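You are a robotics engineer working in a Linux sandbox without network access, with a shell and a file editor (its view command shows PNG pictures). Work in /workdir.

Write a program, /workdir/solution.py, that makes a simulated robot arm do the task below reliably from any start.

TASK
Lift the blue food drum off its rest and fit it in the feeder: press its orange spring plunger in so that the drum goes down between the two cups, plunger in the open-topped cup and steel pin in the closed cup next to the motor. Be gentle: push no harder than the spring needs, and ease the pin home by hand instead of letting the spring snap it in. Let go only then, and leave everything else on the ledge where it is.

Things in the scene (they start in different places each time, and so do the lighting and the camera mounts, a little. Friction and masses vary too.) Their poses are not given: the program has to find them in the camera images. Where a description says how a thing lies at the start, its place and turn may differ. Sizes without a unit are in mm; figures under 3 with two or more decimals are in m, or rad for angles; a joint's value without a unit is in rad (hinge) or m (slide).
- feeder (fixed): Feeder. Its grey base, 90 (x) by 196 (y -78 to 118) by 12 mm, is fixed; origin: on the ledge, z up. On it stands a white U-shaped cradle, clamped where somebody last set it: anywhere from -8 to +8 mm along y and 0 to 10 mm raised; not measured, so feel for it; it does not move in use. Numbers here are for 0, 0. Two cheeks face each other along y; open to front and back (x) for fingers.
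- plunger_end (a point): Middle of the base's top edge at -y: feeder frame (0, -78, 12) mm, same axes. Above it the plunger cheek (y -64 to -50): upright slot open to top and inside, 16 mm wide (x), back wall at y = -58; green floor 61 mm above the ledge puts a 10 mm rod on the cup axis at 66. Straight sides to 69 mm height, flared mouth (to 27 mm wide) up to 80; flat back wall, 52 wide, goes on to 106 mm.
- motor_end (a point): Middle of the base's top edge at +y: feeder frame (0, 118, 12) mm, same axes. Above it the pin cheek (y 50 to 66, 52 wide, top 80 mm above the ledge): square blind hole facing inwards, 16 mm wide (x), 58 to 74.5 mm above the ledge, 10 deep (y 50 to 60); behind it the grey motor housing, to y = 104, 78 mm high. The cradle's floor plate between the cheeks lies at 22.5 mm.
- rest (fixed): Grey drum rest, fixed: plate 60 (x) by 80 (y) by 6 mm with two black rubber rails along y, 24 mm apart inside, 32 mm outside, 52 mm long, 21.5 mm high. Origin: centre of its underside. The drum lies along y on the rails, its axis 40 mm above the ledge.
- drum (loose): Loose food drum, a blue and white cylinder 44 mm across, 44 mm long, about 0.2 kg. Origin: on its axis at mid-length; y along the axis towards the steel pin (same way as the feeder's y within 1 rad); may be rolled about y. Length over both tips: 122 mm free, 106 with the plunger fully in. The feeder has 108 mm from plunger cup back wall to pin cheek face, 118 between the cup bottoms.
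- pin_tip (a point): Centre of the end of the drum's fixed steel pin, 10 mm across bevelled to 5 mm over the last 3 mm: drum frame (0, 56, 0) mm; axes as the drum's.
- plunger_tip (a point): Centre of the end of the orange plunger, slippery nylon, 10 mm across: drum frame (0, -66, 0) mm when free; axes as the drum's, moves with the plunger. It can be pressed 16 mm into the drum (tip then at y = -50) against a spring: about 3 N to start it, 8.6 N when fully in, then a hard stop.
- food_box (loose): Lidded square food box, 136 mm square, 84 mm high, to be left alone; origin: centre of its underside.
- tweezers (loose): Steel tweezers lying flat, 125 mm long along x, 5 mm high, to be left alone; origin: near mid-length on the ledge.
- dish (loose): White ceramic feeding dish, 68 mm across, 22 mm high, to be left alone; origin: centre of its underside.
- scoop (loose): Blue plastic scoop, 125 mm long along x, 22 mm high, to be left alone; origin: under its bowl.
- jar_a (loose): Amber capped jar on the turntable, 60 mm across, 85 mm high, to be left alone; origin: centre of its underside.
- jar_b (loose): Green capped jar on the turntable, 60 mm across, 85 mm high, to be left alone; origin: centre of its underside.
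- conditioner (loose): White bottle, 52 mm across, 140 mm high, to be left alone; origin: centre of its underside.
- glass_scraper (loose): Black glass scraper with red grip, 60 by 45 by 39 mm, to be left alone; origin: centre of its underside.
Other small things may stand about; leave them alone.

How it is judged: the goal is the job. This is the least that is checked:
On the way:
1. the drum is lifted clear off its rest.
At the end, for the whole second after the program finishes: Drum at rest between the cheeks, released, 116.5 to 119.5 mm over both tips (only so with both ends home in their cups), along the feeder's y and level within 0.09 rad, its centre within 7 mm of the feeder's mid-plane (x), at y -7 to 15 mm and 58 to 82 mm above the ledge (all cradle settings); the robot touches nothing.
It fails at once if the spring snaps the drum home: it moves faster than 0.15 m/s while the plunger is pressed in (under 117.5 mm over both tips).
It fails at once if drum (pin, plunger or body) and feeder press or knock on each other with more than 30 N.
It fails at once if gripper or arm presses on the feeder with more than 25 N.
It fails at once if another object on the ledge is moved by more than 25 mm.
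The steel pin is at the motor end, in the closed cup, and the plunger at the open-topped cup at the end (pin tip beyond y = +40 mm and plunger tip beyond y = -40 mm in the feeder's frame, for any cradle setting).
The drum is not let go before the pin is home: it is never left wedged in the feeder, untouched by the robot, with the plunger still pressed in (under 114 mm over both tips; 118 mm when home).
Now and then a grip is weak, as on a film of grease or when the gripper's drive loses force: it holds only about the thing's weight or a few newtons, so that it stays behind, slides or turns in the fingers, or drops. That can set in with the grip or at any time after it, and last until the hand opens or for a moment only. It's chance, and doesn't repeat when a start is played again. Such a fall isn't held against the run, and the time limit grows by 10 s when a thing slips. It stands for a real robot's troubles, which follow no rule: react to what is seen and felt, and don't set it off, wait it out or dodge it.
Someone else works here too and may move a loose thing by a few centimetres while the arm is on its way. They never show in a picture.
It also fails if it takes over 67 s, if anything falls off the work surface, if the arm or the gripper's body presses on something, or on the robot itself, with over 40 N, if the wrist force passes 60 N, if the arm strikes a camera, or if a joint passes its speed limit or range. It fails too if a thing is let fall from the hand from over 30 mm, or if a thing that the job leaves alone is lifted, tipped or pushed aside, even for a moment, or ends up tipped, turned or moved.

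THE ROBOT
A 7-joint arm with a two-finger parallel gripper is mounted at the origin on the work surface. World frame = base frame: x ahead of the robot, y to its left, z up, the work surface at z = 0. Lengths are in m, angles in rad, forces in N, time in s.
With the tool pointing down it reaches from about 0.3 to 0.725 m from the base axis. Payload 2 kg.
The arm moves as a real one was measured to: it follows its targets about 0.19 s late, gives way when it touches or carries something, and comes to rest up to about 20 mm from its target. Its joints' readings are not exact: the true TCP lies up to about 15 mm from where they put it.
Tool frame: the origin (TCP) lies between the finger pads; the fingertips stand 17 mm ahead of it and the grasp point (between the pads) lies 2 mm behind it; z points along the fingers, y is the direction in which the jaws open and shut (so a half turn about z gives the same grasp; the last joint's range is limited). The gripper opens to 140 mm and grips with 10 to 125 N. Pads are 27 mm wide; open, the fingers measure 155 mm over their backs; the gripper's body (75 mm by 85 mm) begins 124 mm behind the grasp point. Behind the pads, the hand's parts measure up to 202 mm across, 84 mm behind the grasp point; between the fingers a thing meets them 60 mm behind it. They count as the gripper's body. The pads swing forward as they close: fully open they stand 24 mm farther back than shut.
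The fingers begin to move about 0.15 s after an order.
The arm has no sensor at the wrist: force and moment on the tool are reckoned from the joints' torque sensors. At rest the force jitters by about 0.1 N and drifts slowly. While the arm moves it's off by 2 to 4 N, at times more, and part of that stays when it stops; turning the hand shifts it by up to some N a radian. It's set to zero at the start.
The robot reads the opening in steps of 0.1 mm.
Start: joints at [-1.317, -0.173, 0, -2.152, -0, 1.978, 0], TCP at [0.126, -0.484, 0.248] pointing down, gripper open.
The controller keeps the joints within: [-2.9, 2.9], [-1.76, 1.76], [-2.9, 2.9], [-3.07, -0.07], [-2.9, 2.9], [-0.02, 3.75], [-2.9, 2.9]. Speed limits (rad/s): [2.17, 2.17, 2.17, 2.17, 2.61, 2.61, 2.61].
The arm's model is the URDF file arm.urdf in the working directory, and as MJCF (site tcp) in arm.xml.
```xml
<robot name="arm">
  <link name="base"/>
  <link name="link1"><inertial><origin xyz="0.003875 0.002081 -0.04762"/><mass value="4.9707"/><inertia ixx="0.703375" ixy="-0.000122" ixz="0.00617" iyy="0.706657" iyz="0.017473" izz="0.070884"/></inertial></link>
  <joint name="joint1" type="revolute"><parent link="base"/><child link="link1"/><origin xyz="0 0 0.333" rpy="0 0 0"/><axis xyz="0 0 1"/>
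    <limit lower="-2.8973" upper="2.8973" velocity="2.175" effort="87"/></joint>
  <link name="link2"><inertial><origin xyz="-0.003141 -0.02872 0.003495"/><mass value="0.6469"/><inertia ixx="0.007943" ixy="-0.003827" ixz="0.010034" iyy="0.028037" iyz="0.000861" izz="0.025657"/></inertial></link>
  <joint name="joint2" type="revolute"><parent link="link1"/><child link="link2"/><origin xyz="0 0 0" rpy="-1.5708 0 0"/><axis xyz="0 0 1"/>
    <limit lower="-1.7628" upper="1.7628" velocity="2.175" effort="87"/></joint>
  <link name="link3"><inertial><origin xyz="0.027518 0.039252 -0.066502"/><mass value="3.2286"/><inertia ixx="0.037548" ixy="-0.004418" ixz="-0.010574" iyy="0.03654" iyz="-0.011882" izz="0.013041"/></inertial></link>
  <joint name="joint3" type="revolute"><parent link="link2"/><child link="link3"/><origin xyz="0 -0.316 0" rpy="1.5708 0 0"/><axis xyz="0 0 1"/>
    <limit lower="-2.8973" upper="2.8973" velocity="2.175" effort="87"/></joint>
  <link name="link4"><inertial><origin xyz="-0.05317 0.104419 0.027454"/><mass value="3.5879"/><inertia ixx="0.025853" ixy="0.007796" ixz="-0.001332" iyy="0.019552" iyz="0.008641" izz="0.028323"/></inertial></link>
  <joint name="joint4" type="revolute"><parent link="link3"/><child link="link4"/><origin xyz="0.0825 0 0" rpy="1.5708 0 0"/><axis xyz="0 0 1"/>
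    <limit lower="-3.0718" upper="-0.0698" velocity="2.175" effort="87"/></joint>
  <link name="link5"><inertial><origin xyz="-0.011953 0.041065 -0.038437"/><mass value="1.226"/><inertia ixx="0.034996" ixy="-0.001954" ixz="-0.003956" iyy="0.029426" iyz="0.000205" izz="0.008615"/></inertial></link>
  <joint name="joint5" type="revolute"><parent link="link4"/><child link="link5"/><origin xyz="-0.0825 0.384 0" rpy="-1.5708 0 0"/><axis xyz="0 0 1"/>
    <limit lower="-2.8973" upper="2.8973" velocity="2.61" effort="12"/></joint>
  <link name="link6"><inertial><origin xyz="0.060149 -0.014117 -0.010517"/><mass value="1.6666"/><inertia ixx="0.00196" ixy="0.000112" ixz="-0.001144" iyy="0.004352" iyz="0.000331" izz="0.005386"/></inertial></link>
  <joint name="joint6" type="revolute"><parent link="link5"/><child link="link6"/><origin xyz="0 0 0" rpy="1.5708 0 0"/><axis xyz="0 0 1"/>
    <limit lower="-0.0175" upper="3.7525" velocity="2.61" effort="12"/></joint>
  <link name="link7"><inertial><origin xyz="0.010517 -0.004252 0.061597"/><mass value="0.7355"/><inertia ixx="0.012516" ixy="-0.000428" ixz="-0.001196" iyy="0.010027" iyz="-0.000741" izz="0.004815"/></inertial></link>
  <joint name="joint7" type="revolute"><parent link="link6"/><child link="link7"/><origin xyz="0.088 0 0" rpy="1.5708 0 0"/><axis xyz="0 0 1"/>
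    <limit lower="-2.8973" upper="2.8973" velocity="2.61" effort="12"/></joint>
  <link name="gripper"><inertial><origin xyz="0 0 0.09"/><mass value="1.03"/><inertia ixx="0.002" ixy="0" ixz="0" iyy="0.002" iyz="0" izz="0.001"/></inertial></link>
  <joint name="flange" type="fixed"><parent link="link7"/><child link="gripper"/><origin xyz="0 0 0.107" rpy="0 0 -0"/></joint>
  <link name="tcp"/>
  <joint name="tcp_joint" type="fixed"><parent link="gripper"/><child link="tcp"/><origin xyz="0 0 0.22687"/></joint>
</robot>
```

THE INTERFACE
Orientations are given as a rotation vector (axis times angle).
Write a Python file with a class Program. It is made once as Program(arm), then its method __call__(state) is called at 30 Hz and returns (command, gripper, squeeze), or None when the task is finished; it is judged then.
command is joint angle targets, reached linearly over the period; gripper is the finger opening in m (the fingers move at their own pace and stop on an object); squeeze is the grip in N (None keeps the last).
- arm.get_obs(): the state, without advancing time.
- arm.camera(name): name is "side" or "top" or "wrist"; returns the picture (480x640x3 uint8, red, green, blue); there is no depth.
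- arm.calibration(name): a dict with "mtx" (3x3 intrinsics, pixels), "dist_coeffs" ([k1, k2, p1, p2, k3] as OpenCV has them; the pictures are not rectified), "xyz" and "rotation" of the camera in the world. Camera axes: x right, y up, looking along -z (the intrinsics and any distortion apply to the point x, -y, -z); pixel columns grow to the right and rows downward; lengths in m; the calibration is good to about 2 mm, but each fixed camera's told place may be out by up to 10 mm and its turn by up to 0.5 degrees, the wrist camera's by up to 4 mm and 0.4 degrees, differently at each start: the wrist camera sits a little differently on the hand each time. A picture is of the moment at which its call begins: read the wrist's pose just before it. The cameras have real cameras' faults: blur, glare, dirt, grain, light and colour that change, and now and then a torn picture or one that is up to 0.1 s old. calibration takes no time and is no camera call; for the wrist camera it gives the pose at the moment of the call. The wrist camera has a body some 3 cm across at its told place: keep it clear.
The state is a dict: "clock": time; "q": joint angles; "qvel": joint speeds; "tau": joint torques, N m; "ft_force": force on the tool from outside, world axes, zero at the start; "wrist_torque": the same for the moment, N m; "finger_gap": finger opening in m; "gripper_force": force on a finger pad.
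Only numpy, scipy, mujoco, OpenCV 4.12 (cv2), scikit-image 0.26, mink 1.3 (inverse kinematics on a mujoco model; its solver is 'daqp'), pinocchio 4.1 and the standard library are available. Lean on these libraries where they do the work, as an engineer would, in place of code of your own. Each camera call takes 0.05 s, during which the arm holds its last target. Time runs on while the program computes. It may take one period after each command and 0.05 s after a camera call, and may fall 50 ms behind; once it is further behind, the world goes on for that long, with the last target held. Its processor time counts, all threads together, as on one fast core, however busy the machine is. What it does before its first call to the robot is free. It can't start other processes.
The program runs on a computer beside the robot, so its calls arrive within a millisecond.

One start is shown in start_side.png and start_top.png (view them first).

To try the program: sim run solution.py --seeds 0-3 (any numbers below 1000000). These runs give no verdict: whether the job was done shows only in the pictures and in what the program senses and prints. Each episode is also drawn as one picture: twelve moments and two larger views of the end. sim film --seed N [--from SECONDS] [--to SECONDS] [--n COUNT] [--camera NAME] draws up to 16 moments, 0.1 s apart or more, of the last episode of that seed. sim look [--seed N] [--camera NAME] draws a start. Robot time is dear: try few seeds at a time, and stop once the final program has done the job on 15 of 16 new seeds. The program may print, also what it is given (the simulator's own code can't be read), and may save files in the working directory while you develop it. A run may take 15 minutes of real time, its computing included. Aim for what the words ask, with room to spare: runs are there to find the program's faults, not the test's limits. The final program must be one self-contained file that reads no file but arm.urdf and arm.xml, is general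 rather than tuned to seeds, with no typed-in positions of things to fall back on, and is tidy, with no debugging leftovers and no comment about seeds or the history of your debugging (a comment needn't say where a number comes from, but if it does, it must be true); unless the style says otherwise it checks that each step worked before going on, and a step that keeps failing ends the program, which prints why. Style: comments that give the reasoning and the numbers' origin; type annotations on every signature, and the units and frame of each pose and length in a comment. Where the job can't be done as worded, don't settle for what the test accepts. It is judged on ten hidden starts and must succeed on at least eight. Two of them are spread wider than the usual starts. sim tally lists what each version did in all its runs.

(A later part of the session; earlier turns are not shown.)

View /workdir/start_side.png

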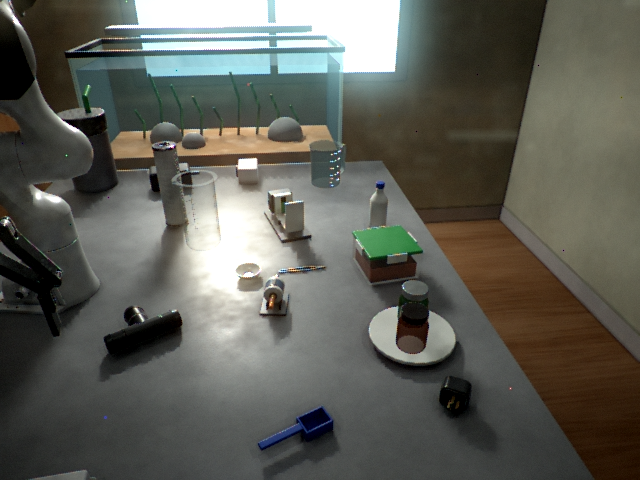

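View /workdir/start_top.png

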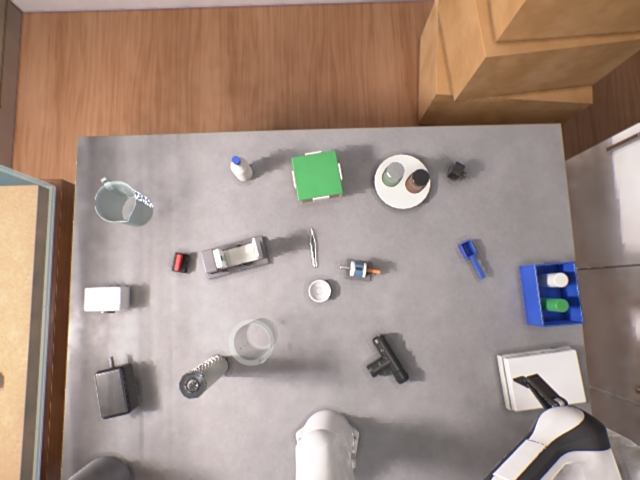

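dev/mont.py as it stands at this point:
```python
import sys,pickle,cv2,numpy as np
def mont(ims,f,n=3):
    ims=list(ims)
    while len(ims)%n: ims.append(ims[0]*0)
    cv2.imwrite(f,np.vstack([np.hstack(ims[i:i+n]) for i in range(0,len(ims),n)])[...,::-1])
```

```bash
cd /workdir; python -c "
import sys;sys.path.append('dev')
from mont import *
ims=[]
for s in (0,1):
  l,p=pickle.load(open(f'data/a{s}.pkl','rb'))
  for k in (5,7,8,9): ims.append(cv2.resize(p[k][4][130:390,260:380],None,fx=4,fy=4,interpolation=cv2.INTER_CUBIC))
mont(ims,'m.png',4)
"
cat > dev/an.py <<'E'
import pickle,numpy as np,mujoco
from scipy.spatial.transform import Rotation as Rot
np.set_printoptions(precision=2,suppress=True,linewidth=200)
m=mujoco.MjModel.from_xml_path('arm.xml');d=mujoco.MjData(m)
def fk(q):
    d.qpos[:]=q;mujoco.mj_kinematics(m,d);return d.site_xpos[0].copy(),d.site_xmat[0].reshape(3,3).copy()
if __name__=='__main__':
  for s in (0,1):
    l,p=pickle.load(open(f'data/a{s}.pkl','rb'))
    for t,n,st,c,im in p:
        if n=='wrist':
            P,R=fk(st['q']);print(R.T@(c['xyz']-P)*1e3,Rot.from_matrix(R.T@Rot.from_rotvec(c['rotation']).as_matrix()).as_rotvec()*100)
  l,p=pickle.load(open(f'data/a0.pkl','rb'))
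  for st,q,pp in l[440::6]:
    P,R=fk(st['q']);Pc,Rc=fk(q)
    print('%.2f'%st['clock'],Pc*1e3,(P-Pc)*1e3,Rot.from_matrix(R@Rc.T).as_rotvec()*1e3,st['ft_force'],(st['q']-q)*1e3,st['finger_gap'])
E
python dev/an.py
```

View /workdir/m.png

```text
[ -75.68   12.96 -205.69] [ 209.86 -210.21  -24.05]
[ -75.68   12.96 -205.71] [ 209.85 -210.22  -24.06]
[ -75.71   12.95 -205.71] [ 209.85 -210.22  -24.05]
[ -75.68   12.95 -205.72] [ 209.86 -210.22  -24.06]
[ -75.67   12.95 -205.72] [ 209.86 -210.21  -24.06]
[ -75.67   12.94 -205.7 ] [ 209.86 -210.21  -24.05]
[ -75.69   12.97 -205.7 ] [ 209.85 -210.22  -24.06]
[ -75.68   12.97 -205.69] [ 209.85 -210.21  -24.05]
[ -75.67   12.94 -205.7 ] [ 209.86 -210.21  -24.05]
[ -75.67   12.96 -205.71] [ 209.85 -210.22  -24.06]
[ -75.67   12.95 -205.68] [ 209.85 -210.21  -24.06]
[ -75.68   12.98 -205.7 ] [ 209.86 -210.21  -24.05]
[ -75.68   12.97 -205.71] [ 209.86 -210.21  -24.05]
[ -75.66   12.94 -205.74] [ 209.87 -210.21  -24.06]
[ -75.66   12.94 -205.73] [ 209.86 -210.21  -24.05]
[ -75.66   12.97 -205.7 ] [ 209.86 -210.21  -24.05]
[ -75.68   12.96 -205.72] [ 209.86 -210.21  -24.06]
[ -75.68   12.96 -205.71] [ 209.85 -210.21  -24.06]
[ -75.68   12.96 -205.71] [ 209.85 -210.21  -24.05]
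15.12 [522.15 203.05 130.  ] [-5.88 -2.35 -2.48] [-7.39 22.95  9.99] [ 1.74 -0.31 -0.13] [-10.86   5.39  10.35   5.92   0.01 -24.61 -10.56] 0.04393999999999999
15.32 [522.15 203.05 130.  ] [-5.88 -2.36 -2.48] [-7.4  22.95 10.03] [ 1.82 -0.43 -0.  ] [-10.85   5.4   10.34   5.93  -0.   -24.61 -10.61] 0.04393999999999999
15.57 [522.15 203.05 144.08] [ -5.88  -2.37 -16.57] [-7.4  22.97  9.98] [ 1.74 -0.45 -0.14] [-10.87  23.82  10.33  -9.24   0.01   8.95 -10.59] 0.04393999999999999
15.77 [522.15 203.05 165.84] [ -2.55  -1.08 -33.81] [-4.12 14.3   9.99] [ 1.29 -0.89 -2.62] [-10.82  45.8   10.3  -30.13   0.01  61.1  -10.59] 0.04393999999999999
15.97 [522.15 203.05 170.  ] [  1.89   0.58 -18.9 ] [ 0.59  1.31 10.04] [ 2.68 -0.58 -0.83] [-10.85  28.08  10.31 -15.15   0.    42.21 -10.62] 0.04393999999999999
16.17 [522.15 203.05 170.  ] [ 2.1   0.63 -7.23] [ 2.71 -4.77 10.05] [ 1.93 -0.82 -1.06] [-10.85   9.6   10.33  -8.68  -0.01  23.7  -10.6 ] 0.04393999999999999
16.37 [522.15 203.05 170.  ] [ 1.61  0.44 -6.98] [ 2.3  -3.64 10.04] [ 1.24 -1.12 -0.27] [-10.85   8.87  10.31  -8.66   0.02  21.74 -10.62] 0.04393999999999999
16.57 [522.15 203.05 170.  ] [ 1.56  0.42 -6.96] [ 2.23 -3.5  10.  ] [ 1.92 -0.7  -0.81] [-10.84   8.79  10.31  -8.65   0.01  21.5  -10.58] 0.04393999999999999
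16.77 [522.15 203.24 170.  ] [ 1.55  0.25 -6.99] [ 2.22 -3.45 10.06] [ 1.67 -0.78 -1.04] [-11.16   8.67  10.34  -8.87   0.02  21.55 -10.92] 0.04393999999999999
16.97 [522.15 204.61 170.  ] [ 1.55 -1.16 -6.98] [ 2.2  -3.45 10.01] [ 1.76 -0.94 -1.04] [-13.45   7.22  10.3  -10.73  -0.    21.95 -13.2 ] 0.04393999999999999
17.17 [522.15 206.94 170.  ] [ 1.53 -3.45 -6.98] [ 2.21 -3.43  9.46] [ 1.81 -0.87 -0.81] [-17.29   4.76  10.36 -13.88   0.02  22.62 -16.43] 0.04393999999999999
17.37 [522.15 209.8  170.  ] [ 1.21 -5.46 -6.97] [ 2.24 -3.47  8.77] [ 2.31 -2.01 -0.98] [-20.4    1.69  10.35 -17.82   0.03  23.54 -18.87] 0.04393999999999999
17.57 [522.15 212.77 170.  ] [ 0.18 -5.86 -7.02] [ 2.2  -3.38  8.89] [ 1.63 -2.09 -2.69] [-20.35  -1.44  10.35 -21.97  -0.    24.48 -18.92] 0.04393999999999999
17.77 [522.15 215.42 170.  ] [-0.86 -5.7  -6.91] [ 2.28 -3.56  9.05] [ 1.07 -0.64 -1.18] [-19.34  -4.37  10.33 -25.53  -0.02  25.3  -18.09] 0.04393999999999999
17.97 [522.15 217.32 170.  ] [-1.3  -5.13 -6.42] [ 2.73 -4.55  8.96] [ 2.79 -1.4  -0.23] [-18.07  -6.46  10.32 -27.14   0.02  25.91 -16.76] 0.04393999999999999
18.17 [522.15 218.05 170.  ] [-1.51 -3.98 -5.93] [ 3.16 -5.52  9.06] [ 3.07 -0.96 -0.84] [-16.07  -7.25  10.36 -27.12   0.03  26.16 -14.82] 0.04393999999999999
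18.37 [522.15 218.05 170.  ] [-1.6  -3.22 -5.75] [ 3.33 -5.92  8.92] [ 2.19 -2.47 -0.89] [-14.72  -7.23  10.3  -26.68   0.04  26.18 -13.39] 0.04393999999999999
18.57 [522.15 218.05 170.  ] [-1.62 -3.16 -5.74] [ 3.33 -5.92  8.96] [ 2.43 -2.39 -0.69] [-14.63  -7.23  10.34 -26.65   0.03  26.16 -13.31] 0.04393999999999999
18.77 [522.15 217.51 170.  ] [-1.61 -2.63 -5.73] [ 3.32 -5.96  8.94] [ 2.3  -2.36 -0.85] [-13.76  -6.66  10.32 -25.89   0.    26.   -12.42] 0.04393999999999999
18.97 [522.15 216.   170.  ] [-1.61 -1.09 -5.71] [ 3.33 -5.96  9.  ] [ 2.41 -2.44 -0.81] [-11.26  -5.    10.35 -23.7    0.01  25.47  -9.96] 0.04393999999999999
19.17 [522.15 213.7  170.  ] [-1.67  1.15 -5.75] [ 3.25 -5.74  8.92] [ 2.66 -2.16 -0.85] [ -7.55  -2.47  10.34 -20.46   0.02  24.53  -6.18] 0.04393999999999999
19.37 [522.15 210.8  170.  ] [-1.46  3.18 -5.81] [ 2.96 -5.44  7.44] [ 1.26 -2.26 -1.78] [ -2.77   0.68   8.81 -16.47  -0.01  23.29  -1.43] 0.04393999999999999
19.57 [522.15 207.49 170.  ] [-0.87  4.66 -5.83] [ 2.55 -5.12  4.07] [ 3.17 -0.19 -0.21] [  2.67   4.18   5.49 -11.89   0.01  21.77   4.06] 0.04393999999999999
19.77 [522.15 203.95 170.  ] [-0.19  6.13 -5.86] [ 2.17 -4.79  0.28] [ 2.15 -0.13  0.03] [ 7.68  7.89  2.53 -7.08  0.03 20.22  9.9 ] 0.04393999999999999
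19.97 [522.15 200.37 170.  ] [ 0.69  6.94 -5.93] [ 1.87 -4.2  -4.87] [ 1.58 -0.14  0.03] [ 8.96 11.65  2.08 -2.3   0.01 18.54 15.89] 0.04393999999999999
20.17 [522.15 196.92 170.  ] [ 1.69  7.33 -5.97] [  1.64  -3.69 -10.39] [ 2.11 -0.1  -0.2 ] [ 8.99 15.14  2.1   2.21  0.   16.97 21.47] 0.04393999999999999
20.37 [522.15 193.79 170.  ] [ 2.65  7.48 -6.01] [  1.45  -3.21 -12.26] [ 1.46 -1.9  -0.16] [ 8.68 18.28  2.11  6.23  0.02 15.56 23.02] 0.04393999999999999
20.57 [522.15 191.17 170.  ] [ 3.46  7.21 -6.22] [  1.18  -2.65 -12.53] [ 2.84 -0.48 -0.67] [ 7.79 20.86  2.1   9.13 -0.02 14.64 22.43] 0.04393999999999999
20.77 [522.15 189.25 170.  ] [ 3.83  6.55 -6.76] [  0.78  -1.56 -12.61] [2.16 0.15 0.19] [ 6.51 22.74  2.09 10.32  0.01 14.15 21.2 ] 0.04393999999999999
20.97 [522.15 188.19 170.  ] [ 4.06  5.72 -7.15] [  0.47  -0.72 -12.63] [ 1.74 -0.28 -0.61] [ 4.96 23.73  2.12 10.71  0.02 13.87 19.68] 0.04393999999999999
21.17 [522.15 188.05 170.  ] [ 4.19  4.79 -7.41] [  0.25  -0.22 -12.56] [ 1.71 -0.28  0.03] [ 3.38 23.91  2.09 10.37 -0.01 13.83 18.04] 0.04393999999999999
21.37 [522.15 188.05 170.  ] [ 4.18  4.62 -7.47] [  0.21  -0.06 -12.52] [1.62 0.   0.43] [ 3.07 23.92  2.11 10.26  0.01 13.8  17.68] 0.04393999999999999
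21.62 [522.15 188.47 170.  ] [ 4.2   4.19 -7.47] [  0.23  -0.1  -12.51] [1.69 0.11 0.2 ] [ 2.36 23.52  2.07  9.74  0.02 13.96 16.93] 0.04393999999999999
21.82 [522.15 191.29 170.  ] [ 4.22  1.37 -7.43] [  0.25  -0.17 -12.53] [1.83 0.26 0.23] [-2.44 20.7   2.1   6.25  0.01 14.7  12.18] 0.04393999999999999
22.02 [522.15 195.55 170.  ] [ 4.2  -2.9  -7.46] [  0.23  -0.1  -12.56] [1.8  0.19 0.24] [-9.62 16.51  2.1   0.82  0.01 15.86  5.02] 0.04393999999999999
22.22 [522.15 199.81 170.  ] [ 3.86 -6.24 -7.47] [  0.25  -0.09 -10.83] [ 1.99 -0.03 -0.56] [-15.02  12.18   2.1   -4.73   0.04  17.09  -2.12] 0.04393999999999999
22.42 [522.15 202.63 170.  ] [ 2.57 -5.59 -7.46] [ 0.22 -0.11 -4.17] [ 2.54 -0.38 -0.6 ] [-13.08   9.26   2.08  -8.47  -0.    17.91  -6.84] 0.04393999999999999
22.62 [522.15 203.05 170.  ] [ 1.51 -3.19 -7.44] [ 0.22 -0.13  1.18] [ 2.14 -1.51 -0.81] [-8.44  8.82  2.11 -9.   -0.02 18.02 -7.51] 0.04393999999999999
22.82 [522.15 203.05 170.73] [ 1.29 -2.65 -8.19] [ 0.23 -0.1   2.23] [ 2.79 -1.6  -1.56] [ -7.41   9.59   2.12 -10.03   0.02  19.79  -7.54] 0.04393999999999999
23.02 [522.15 203.05 172.63] [  1.3   -2.65 -10.1 ] [ 0.23 -0.06  2.2 ] [ 2.7  -1.79 -1.18] [ -7.38  11.69   2.08 -12.52   0.03  24.35  -7.53] 0.04393999999999999
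23.22 [522.15 203.05 175.28] [  1.55  -2.58 -12.5 ] [ 0.38 -0.63  2.22] [ 1.94 -1.19 -1.04] [ -7.39  14.45   2.07 -15.62  -0.03  30.79  -7.53] 0.04393999999999999
23.42 [522.15 203.05 178.25] [  2.35  -2.25 -13.85] [ 0.74 -1.44  2.25] [ 2.15 -0.94 -1.04] [ -7.39  17.4    2.09 -15.67   0.01  34.68  -7.55] 0.04393999999999999
23.62 [522.15 203.05 181.11] [  2.73  -2.11 -13.93] [ 0.74 -1.45  2.2 ] [ 1.75 -2.2  -2.01] [ -7.45  18.36   2.14 -14.61   0.    34.59  -7.52] 0.04393999999999999
23.82 [522.15 203.05 183.44] [  2.79  -2.08 -13.12] [ 0.77 -1.66  2.27] [ 2.15 -1.21 -1.44] [ -7.39  17.28   2.12 -13.81  -0.03  32.92  -7.53] 0.04393999999999999
24.02 [522.15 203.05 184.81] [  2.78  -2.11 -11.97] [ 0.87 -1.74  2.15] [ 2.26 -0.94 -2.21] [ -7.41  15.79   2.07 -12.62   0.05  30.34  -7.52] 0.04393999999999999
24.22 [522.15 203.05 185.  ] [  2.79  -2.09 -10.72] [ 0.82 -1.76  2.21] [ 3.12 -1.23 -1.27] [ -7.39  14.48   2.09 -10.9   -0.01  27.33  -7.51] 0.04393999999999999
24.42 [522.15 203.05 185.  ] [  2.8  -2.1 -10.4] [ 0.86 -1.78  2.19] [ 3.05 -1.79 -1.09] [ -7.42  14.17   2.08 -10.45   0.02  26.59  -7.54] 0.04393999999999999
24.62 [522.15 203.05 184.86] [  2.76  -2.1  -10.3 ] [ 0.79 -1.66  2.22] [ 2.87 -1.45 -1.1 ] [ -7.4   14.06   2.1  -10.29   0.    26.18  -7.53] 0.04393999999999999
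24.82 [522.15 203.05 183.81] [ 2.76 -2.11 -9.27] [ 0.78 -1.62  2.18] [ 2.67 -1.51 -1.12] [-7.39 13.07  2.08 -8.75  0.01 23.62 -7.51] 0.04393999999999999
25.02 [522.15 203.05 181.88] [ 2.76 -2.09 -7.31] [ 0.81 -1.66  2.23] [ 2.73 -1.45 -1.05] [-7.39 11.14  2.11 -5.97  0.02 18.95 -7.53] 0.04393999999999999
25.22 [522.15 203.05 179.26] [ 2.75 -2.09 -4.71] [ 0.82 -1.62  2.2 ] [ 2.72 -1.56 -1.13] [-7.39  8.5   2.09 -2.29  0.05 12.6  -7.54] 0.04393999999999999
25.42 [522.15 203.05 176.14] [ 2.75 -2.14 -1.6 ] [ 0.76 -1.61  2.17] [ 2.89 -1.43 -1.  ] [-7.42  5.29  2.06  2.03 -0.01  5.04 -7.53] 0.04393999999999999
25.62 [522.15 203.05 172.69] [ 1.6  -2.54  0.66] [-0.15  0.82  2.22] [ 2.81 -1.12 -0.24] [-7.41  1.69  2.12  4.16  0.01 -3.29 -7.53] 0.04393999999999999
25.82 [522.15 203.05 169.1 ] [-0.56 -3.39  1.78] [-2.03  5.76  2.17] [ 1.93 -0.83  0.39] [ -7.43  -1.63   2.1    4.19   0.01 -11.92  -7.52] 0.04393999999999999
26.02 [522.15 203.05 165.56] [-2.47 -4.13  2.18] [-4.29 11.62  2.18] [ 2.46 -0.18  1.34] [ -7.44  -2.56   2.1    5.54  -0.02 -20.48  -7.52] 0.04393999999999999
26.22 [522.15 203.05 162.25] [-4.11 -4.72  2.21] [-6.51 17.53  2.2 ] [ 1.68 -1.43 -1.13] [ -7.43  -2.2    2.14   7.53   0.01 -28.43  -7.51] 0.04393999999999999
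26.42 [522.15 203.05 159.35] [-5.12 -5.11  2.04] [-7.94 21.34  2.19] [ 1.08 -1.66 -0.1 ] [ -7.42  -1.64   2.11   8.73   0.02 -33.13  -7.52] 0.04393999999999999
26.62 [522.15 203.05 157.06] [-5.17 -5.13  1.44] [-8.11 21.82  2.24] [ 1.52 -1.8  -1.18] [ -7.4   -0.75   2.09   8.37   0.02 -32.39  -7.56] 0.04393999999999999
26.82 [522.15 203.05 155.55] [-5.18 -5.13  0.56] [-8.16 21.95  2.17] [ 2.4  -1.92  0.15] [ -7.4    0.33   2.09   7.38   0.02 -30.47  -7.49] 0.04393999999999999
27.02 [522.15 203.05 155.  ] [-5.17 -5.16 -0.47] [-8.17 21.98  2.2 ] [ 2.25 -1.04 -0.13] [ -7.42   1.56   2.06   6.18   0.02 -28.07  -7.57] 0.04393999999999999
27.22 [522.15 203.05 155.  ] [-5.22 -5.13 -1.12] [-8.23 22.09  2.27] [ 2.5  -0.62 -0.62] [ -7.38   2.32   2.12   5.4   -0.01 -26.66  -7.54] 0.04393999999999999
27.42 [522.15 203.05 155.  ] [-5.17 -5.13 -1.11] [-8.14 21.94  2.21] [ 2.81 -0.71 -0.56] [ -7.43   2.3    2.11   5.36   0.03 -26.46  -7.57] 0.04393999999999999
27.67 [522.15 203.05 156.56] [-5.16 -5.12 -2.65] [-8.11 21.93  2.19] [ 2.66 -0.69 -0.59] [ -7.42   4.13   2.11   3.48   0.06 -22.73  -7.53] 0.04393999999999999
27.87 [522.15 203.05 160.28] [-5.18 -5.13 -6.38] [-8.15 21.94  2.21] [ 2.65 -0.75 -0.59] [ -7.39   8.42   2.09  -1.19   0.02 -13.8   -7.52] 0.04393999999999999
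28.07 [522.15 203.05 164.72] [ -5.16  -5.14 -10.84] [-8.15 21.94  2.16] [ 2.77 -0.76 -0.75] [-7.43 13.5   2.09 -6.83  0.02 -3.08 -7.51] 0.04393999999999999
28.27 [522.15 203.05 168.44] [ -3.73  -4.6  -13.14] [-7.03 18.97  2.18] [ 1.46 -1.07 -0.67] [-7.45 17.55  2.1  -8.56  0.    5.88 -7.54] 0.04393999999999999
28.47 [522.15 203.05 170.  ] [ -1.42  -3.72 -11.66] [-4.78 13.04  2.21] [ 2.44 -0.74 -1.43] [-7.39 17.32  2.06 -6.22  0.    9.66 -7.56] 0.04393999999999999
28.67 [522.34 203.05 170.  ] [-0.68 -3.36 -9.69] [-3.44  9.54  2.14] [ 3.   -0.32 -1.18] [-7.29 14.18  2.06 -5.74  0.02  9.78 -7.38] 0.04393999999999999
28.87 [523.71 203.05 170.  ] [-1.97 -3.33 -9.47] [-3.3   9.15  2.15] [ 2.77  0.16 -1.04] [ -6.43  10.17   2.09 -10.4   -0.    10.85  -6.49] 0.04393999999999999
29.07 [526.04 203.05 170.  ] [-3.88 -3.17 -9.06] [-2.98  8.32  2.19] [ 2.58 -0.68 -1.02] [ -4.92   3.99   2.08 -17.47   0.    12.63  -5.04] 0.04393999999999999
29.27 [528.9  203.05 170.  ] [-5.49 -2.69 -7.79] [-1.96  5.7   2.19] [ 2.27 -1.32 -1.4 ] [ -3.11  -3.71   2.08 -24.63   0.02  14.9   -3.24] 0.04393999999999999
29.47 [531.87 203.05 170.  ] [-6.9  -2.1  -6.22] [-0.72  2.42  2.14] [ 2.4  -1.09 -1.62] [ -1.26 -11.67   2.1  -31.52   0.01  17.33  -1.32] 0.04393999999999999
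29.67 [534.52 203.05 170.  ] [-7.79 -1.45 -4.65] [ 0.55 -0.93  2.12] [ 2.14 -1.13 -1.93] [  0.37 -18.25   2.08 -36.73   0.01  19.54   0.32] 0.04393999999999999
29.87 [536.42 203.05 170.  ] [-7.46 -0.58 -4.29] [ 1.26 -2.75  2.17] [ 1.23 -0.44 -0.36] [  1.58 -18.59   2.07 -36.71   0.01  21.14   1.48] 0.04393999999999999
30.07 [537.15 203.05 170.  ] [-6.13  0.25 -4.73] [ 1.49 -3.27  2.21] [ 2.09 -1.75 -0.49] [  2.05 -14.21   2.12 -32.37   0.02  21.75   1.94] 0.04393999999999999
30.27 [537.15 203.05 170.  ] [-4.92  0.6  -5.03] [ 1.58 -3.51  2.03] [ 1.93 -0.69  0.15] [  1.88 -10.52   2.1  -28.42   0.02  21.75   1.92] 0.04393999999999999
30.47 [537.15 203.05 170.  ] [-4.63  0.68 -4.98] [ 1.67 -3.78  1.95] [ 2.62 -0.91 -0.25] [  1.87  -9.96   2.07 -27.61   0.01  21.77   1.96] 0.04393999999999999
30.67 [536.6  203.05 170.  ] [-4.05  0.71 -4.93] [ 1.72 -3.87  2.02] [ 2.53 -1.   -0.12] [  1.47  -8.49   2.15 -25.58   0.01  21.32   1.58] 0.04393999999999999
30.87 [535.09 203.05 170.  ] [-2.56  0.7  -4.96] [ 1.7  -3.8   2.03] [ 2.56 -0.97  0.01] [  0.58  -4.4    2.1  -20.27   0.03  20.02   0.62] 0.04393999999999999
31.07 [532.8  203.05 170.  ] [-0.26  0.7  -4.97] [ 1.68 -3.8   2.01] [ 2.6  -0.98 -0.05] [ -0.83   1.81   2.09 -12.16   0.    18.11  -0.77] 0.04393999999999999
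31.27 [529.9  203.05 170.  ] [ 2.69  0.68 -4.94] [ 1.7  -3.91  1.95] [ 2.7  -1.03 -0.09] [-2.7   9.54  2.08 -1.99 -0.01 15.79 -2.57] 0.04393999999999999
31.47 [526.59 203.05 170.  ] [ 5.94  0.67 -4.97] [ 1.66 -3.79  1.99] [ 2.53 -0.8  -0.07] [-4.78 18.4   2.08  9.45 -0.01 13.08 -4.69] 0.04393999999999999
31.67 [523.05 203.05 170.  ] [ 8.46  0.28 -6.03] [ 0.82 -1.62  1.99] [ 2.57 -0.96  0.25] [-7.05 27.89  2.09 19.37 -0.03 10.32 -6.94] 0.04393999999999999
31.87 [519.46 203.05 170.  ] [10.01 -0.47 -7.94] [-0.66  2.44  1.98] [ 3.02 -0.93 -0.22] [-9.4  37.1   2.13 26.98  0.05  7.6  -9.29] 0.04393999999999999
32.07 [516.01 203.05 170.  ] [10.48 -1.14 -8.6 ] [-1.7   5.06  2.75] [ 2.59 -0.67 -0.21] [-10.83  40.85   2.08  30.44   0.02   5.08 -11.52] 0.04393999999999999
32.27 [512.89 203.05 170.  ] [ 9.81 -1.26 -8.11] [-2.18  6.24  5.01] [ 2.98 -0.81  0.28] [-10.71  39.5    2.12  30.03   0.02   2.86 -13.61] 0.04393999999999999
32.47 [510.27 203.05 170.  ] [ 8.7  -1.49 -7.74] [-2.71  7.55  7.07] [ 1.85 -0.59 -1.16] [-10.43  37.1    2.11  28.03   0.02   1.04 -15.4 ] 0.04393999999999999
32.67 [508.34 203.05 170.  ] [ 7.41 -1.8  -7.65] [-3.3   9.01  7.78] [ 2.68 -2.16 -0.24] [-10.12  34.62   2.09  25.31   0.02  -0.29 -15.82] 0.04393999999999999
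32.87 [507.29 203.05 170.  ] [ 6.04 -2.02 -7.58] [-3.76 10.06  7.9 ] [ 1.01 -0.78  0.23] [ -9.6   31.67   2.09  21.89  -0.01  -0.96 -15.41] 0.04393999999999999
33.07 [507.15 203.05 170.  ] [ 4.69 -2.15 -7.48] [-4.   10.66  7.88] [ 1.69 -0.55  0.68] [ -8.93  28.38   2.1   18.1   -0.    -1.11 -14.72] 0.04393999999999999
33.27 [507.15 203.05 170.  ] [ 4.23 -2.27 -7.44] [-4.08 10.82  7.87] [ 2.38 -0.63  0.25] [ -8.83  27.17   2.1   16.69  -0.01  -1.09 -14.6 ] 0.04393999999999999
33.52 [507.57 203.05 170.  ] [ 3.74 -2.26 -7.47] [-4.09 10.92  7.9 ] [ 2.54 -0.36  0.19] [ -8.5   25.98   2.11  15.14   0.02  -0.82 -14.31] 0.04393999999999999
33.72 [510.39 203.05 170.  ] [ 0.9  -2.29 -7.5 ] [-4.11 10.97  7.85] [ 2.67 -0.3   0.21] [ -6.59  18.48   2.07   5.67   0.03   1.09 -12.39] 0.04393999999999999
33.92 [514.65 203.05 170.  ] [-3.32 -2.31 -7.49] [-4.09 10.91  7.81] [ 2.41 -0.49  0.39] [-3.82  7.14  2.08 -8.65  0.01  4.14 -9.56] 0.04393999999999999
34.12 [518.91 203.05 170.  ] [-7.56 -2.31 -7.46] [-4.07 10.89  7.78] [ 2.37 -0.52  0.3 ] [ -1.01  -4.2    2.06 -23.02   0.03   7.19  -6.75] 0.04393999999999999
34.32 [521.73 203.05 170.  ] [-8.87 -1.7  -5.93] [-2.83  7.71  7.78] [ 2.74 -0.91 -1.22] [  0.8  -11.77   2.11 -29.31   0.03   9.34  -4.89] 0.04393999999999999
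34.52 [522.15 203.05 170.  ] [-7.46 -0.96 -4.24] [-1.46  4.13  7.89] [ 2.02 -1.29  0.5 ] [  1.13 -12.45   2.1  -26.47   0.01   9.65  -4.66] 0.04393999999999999
```

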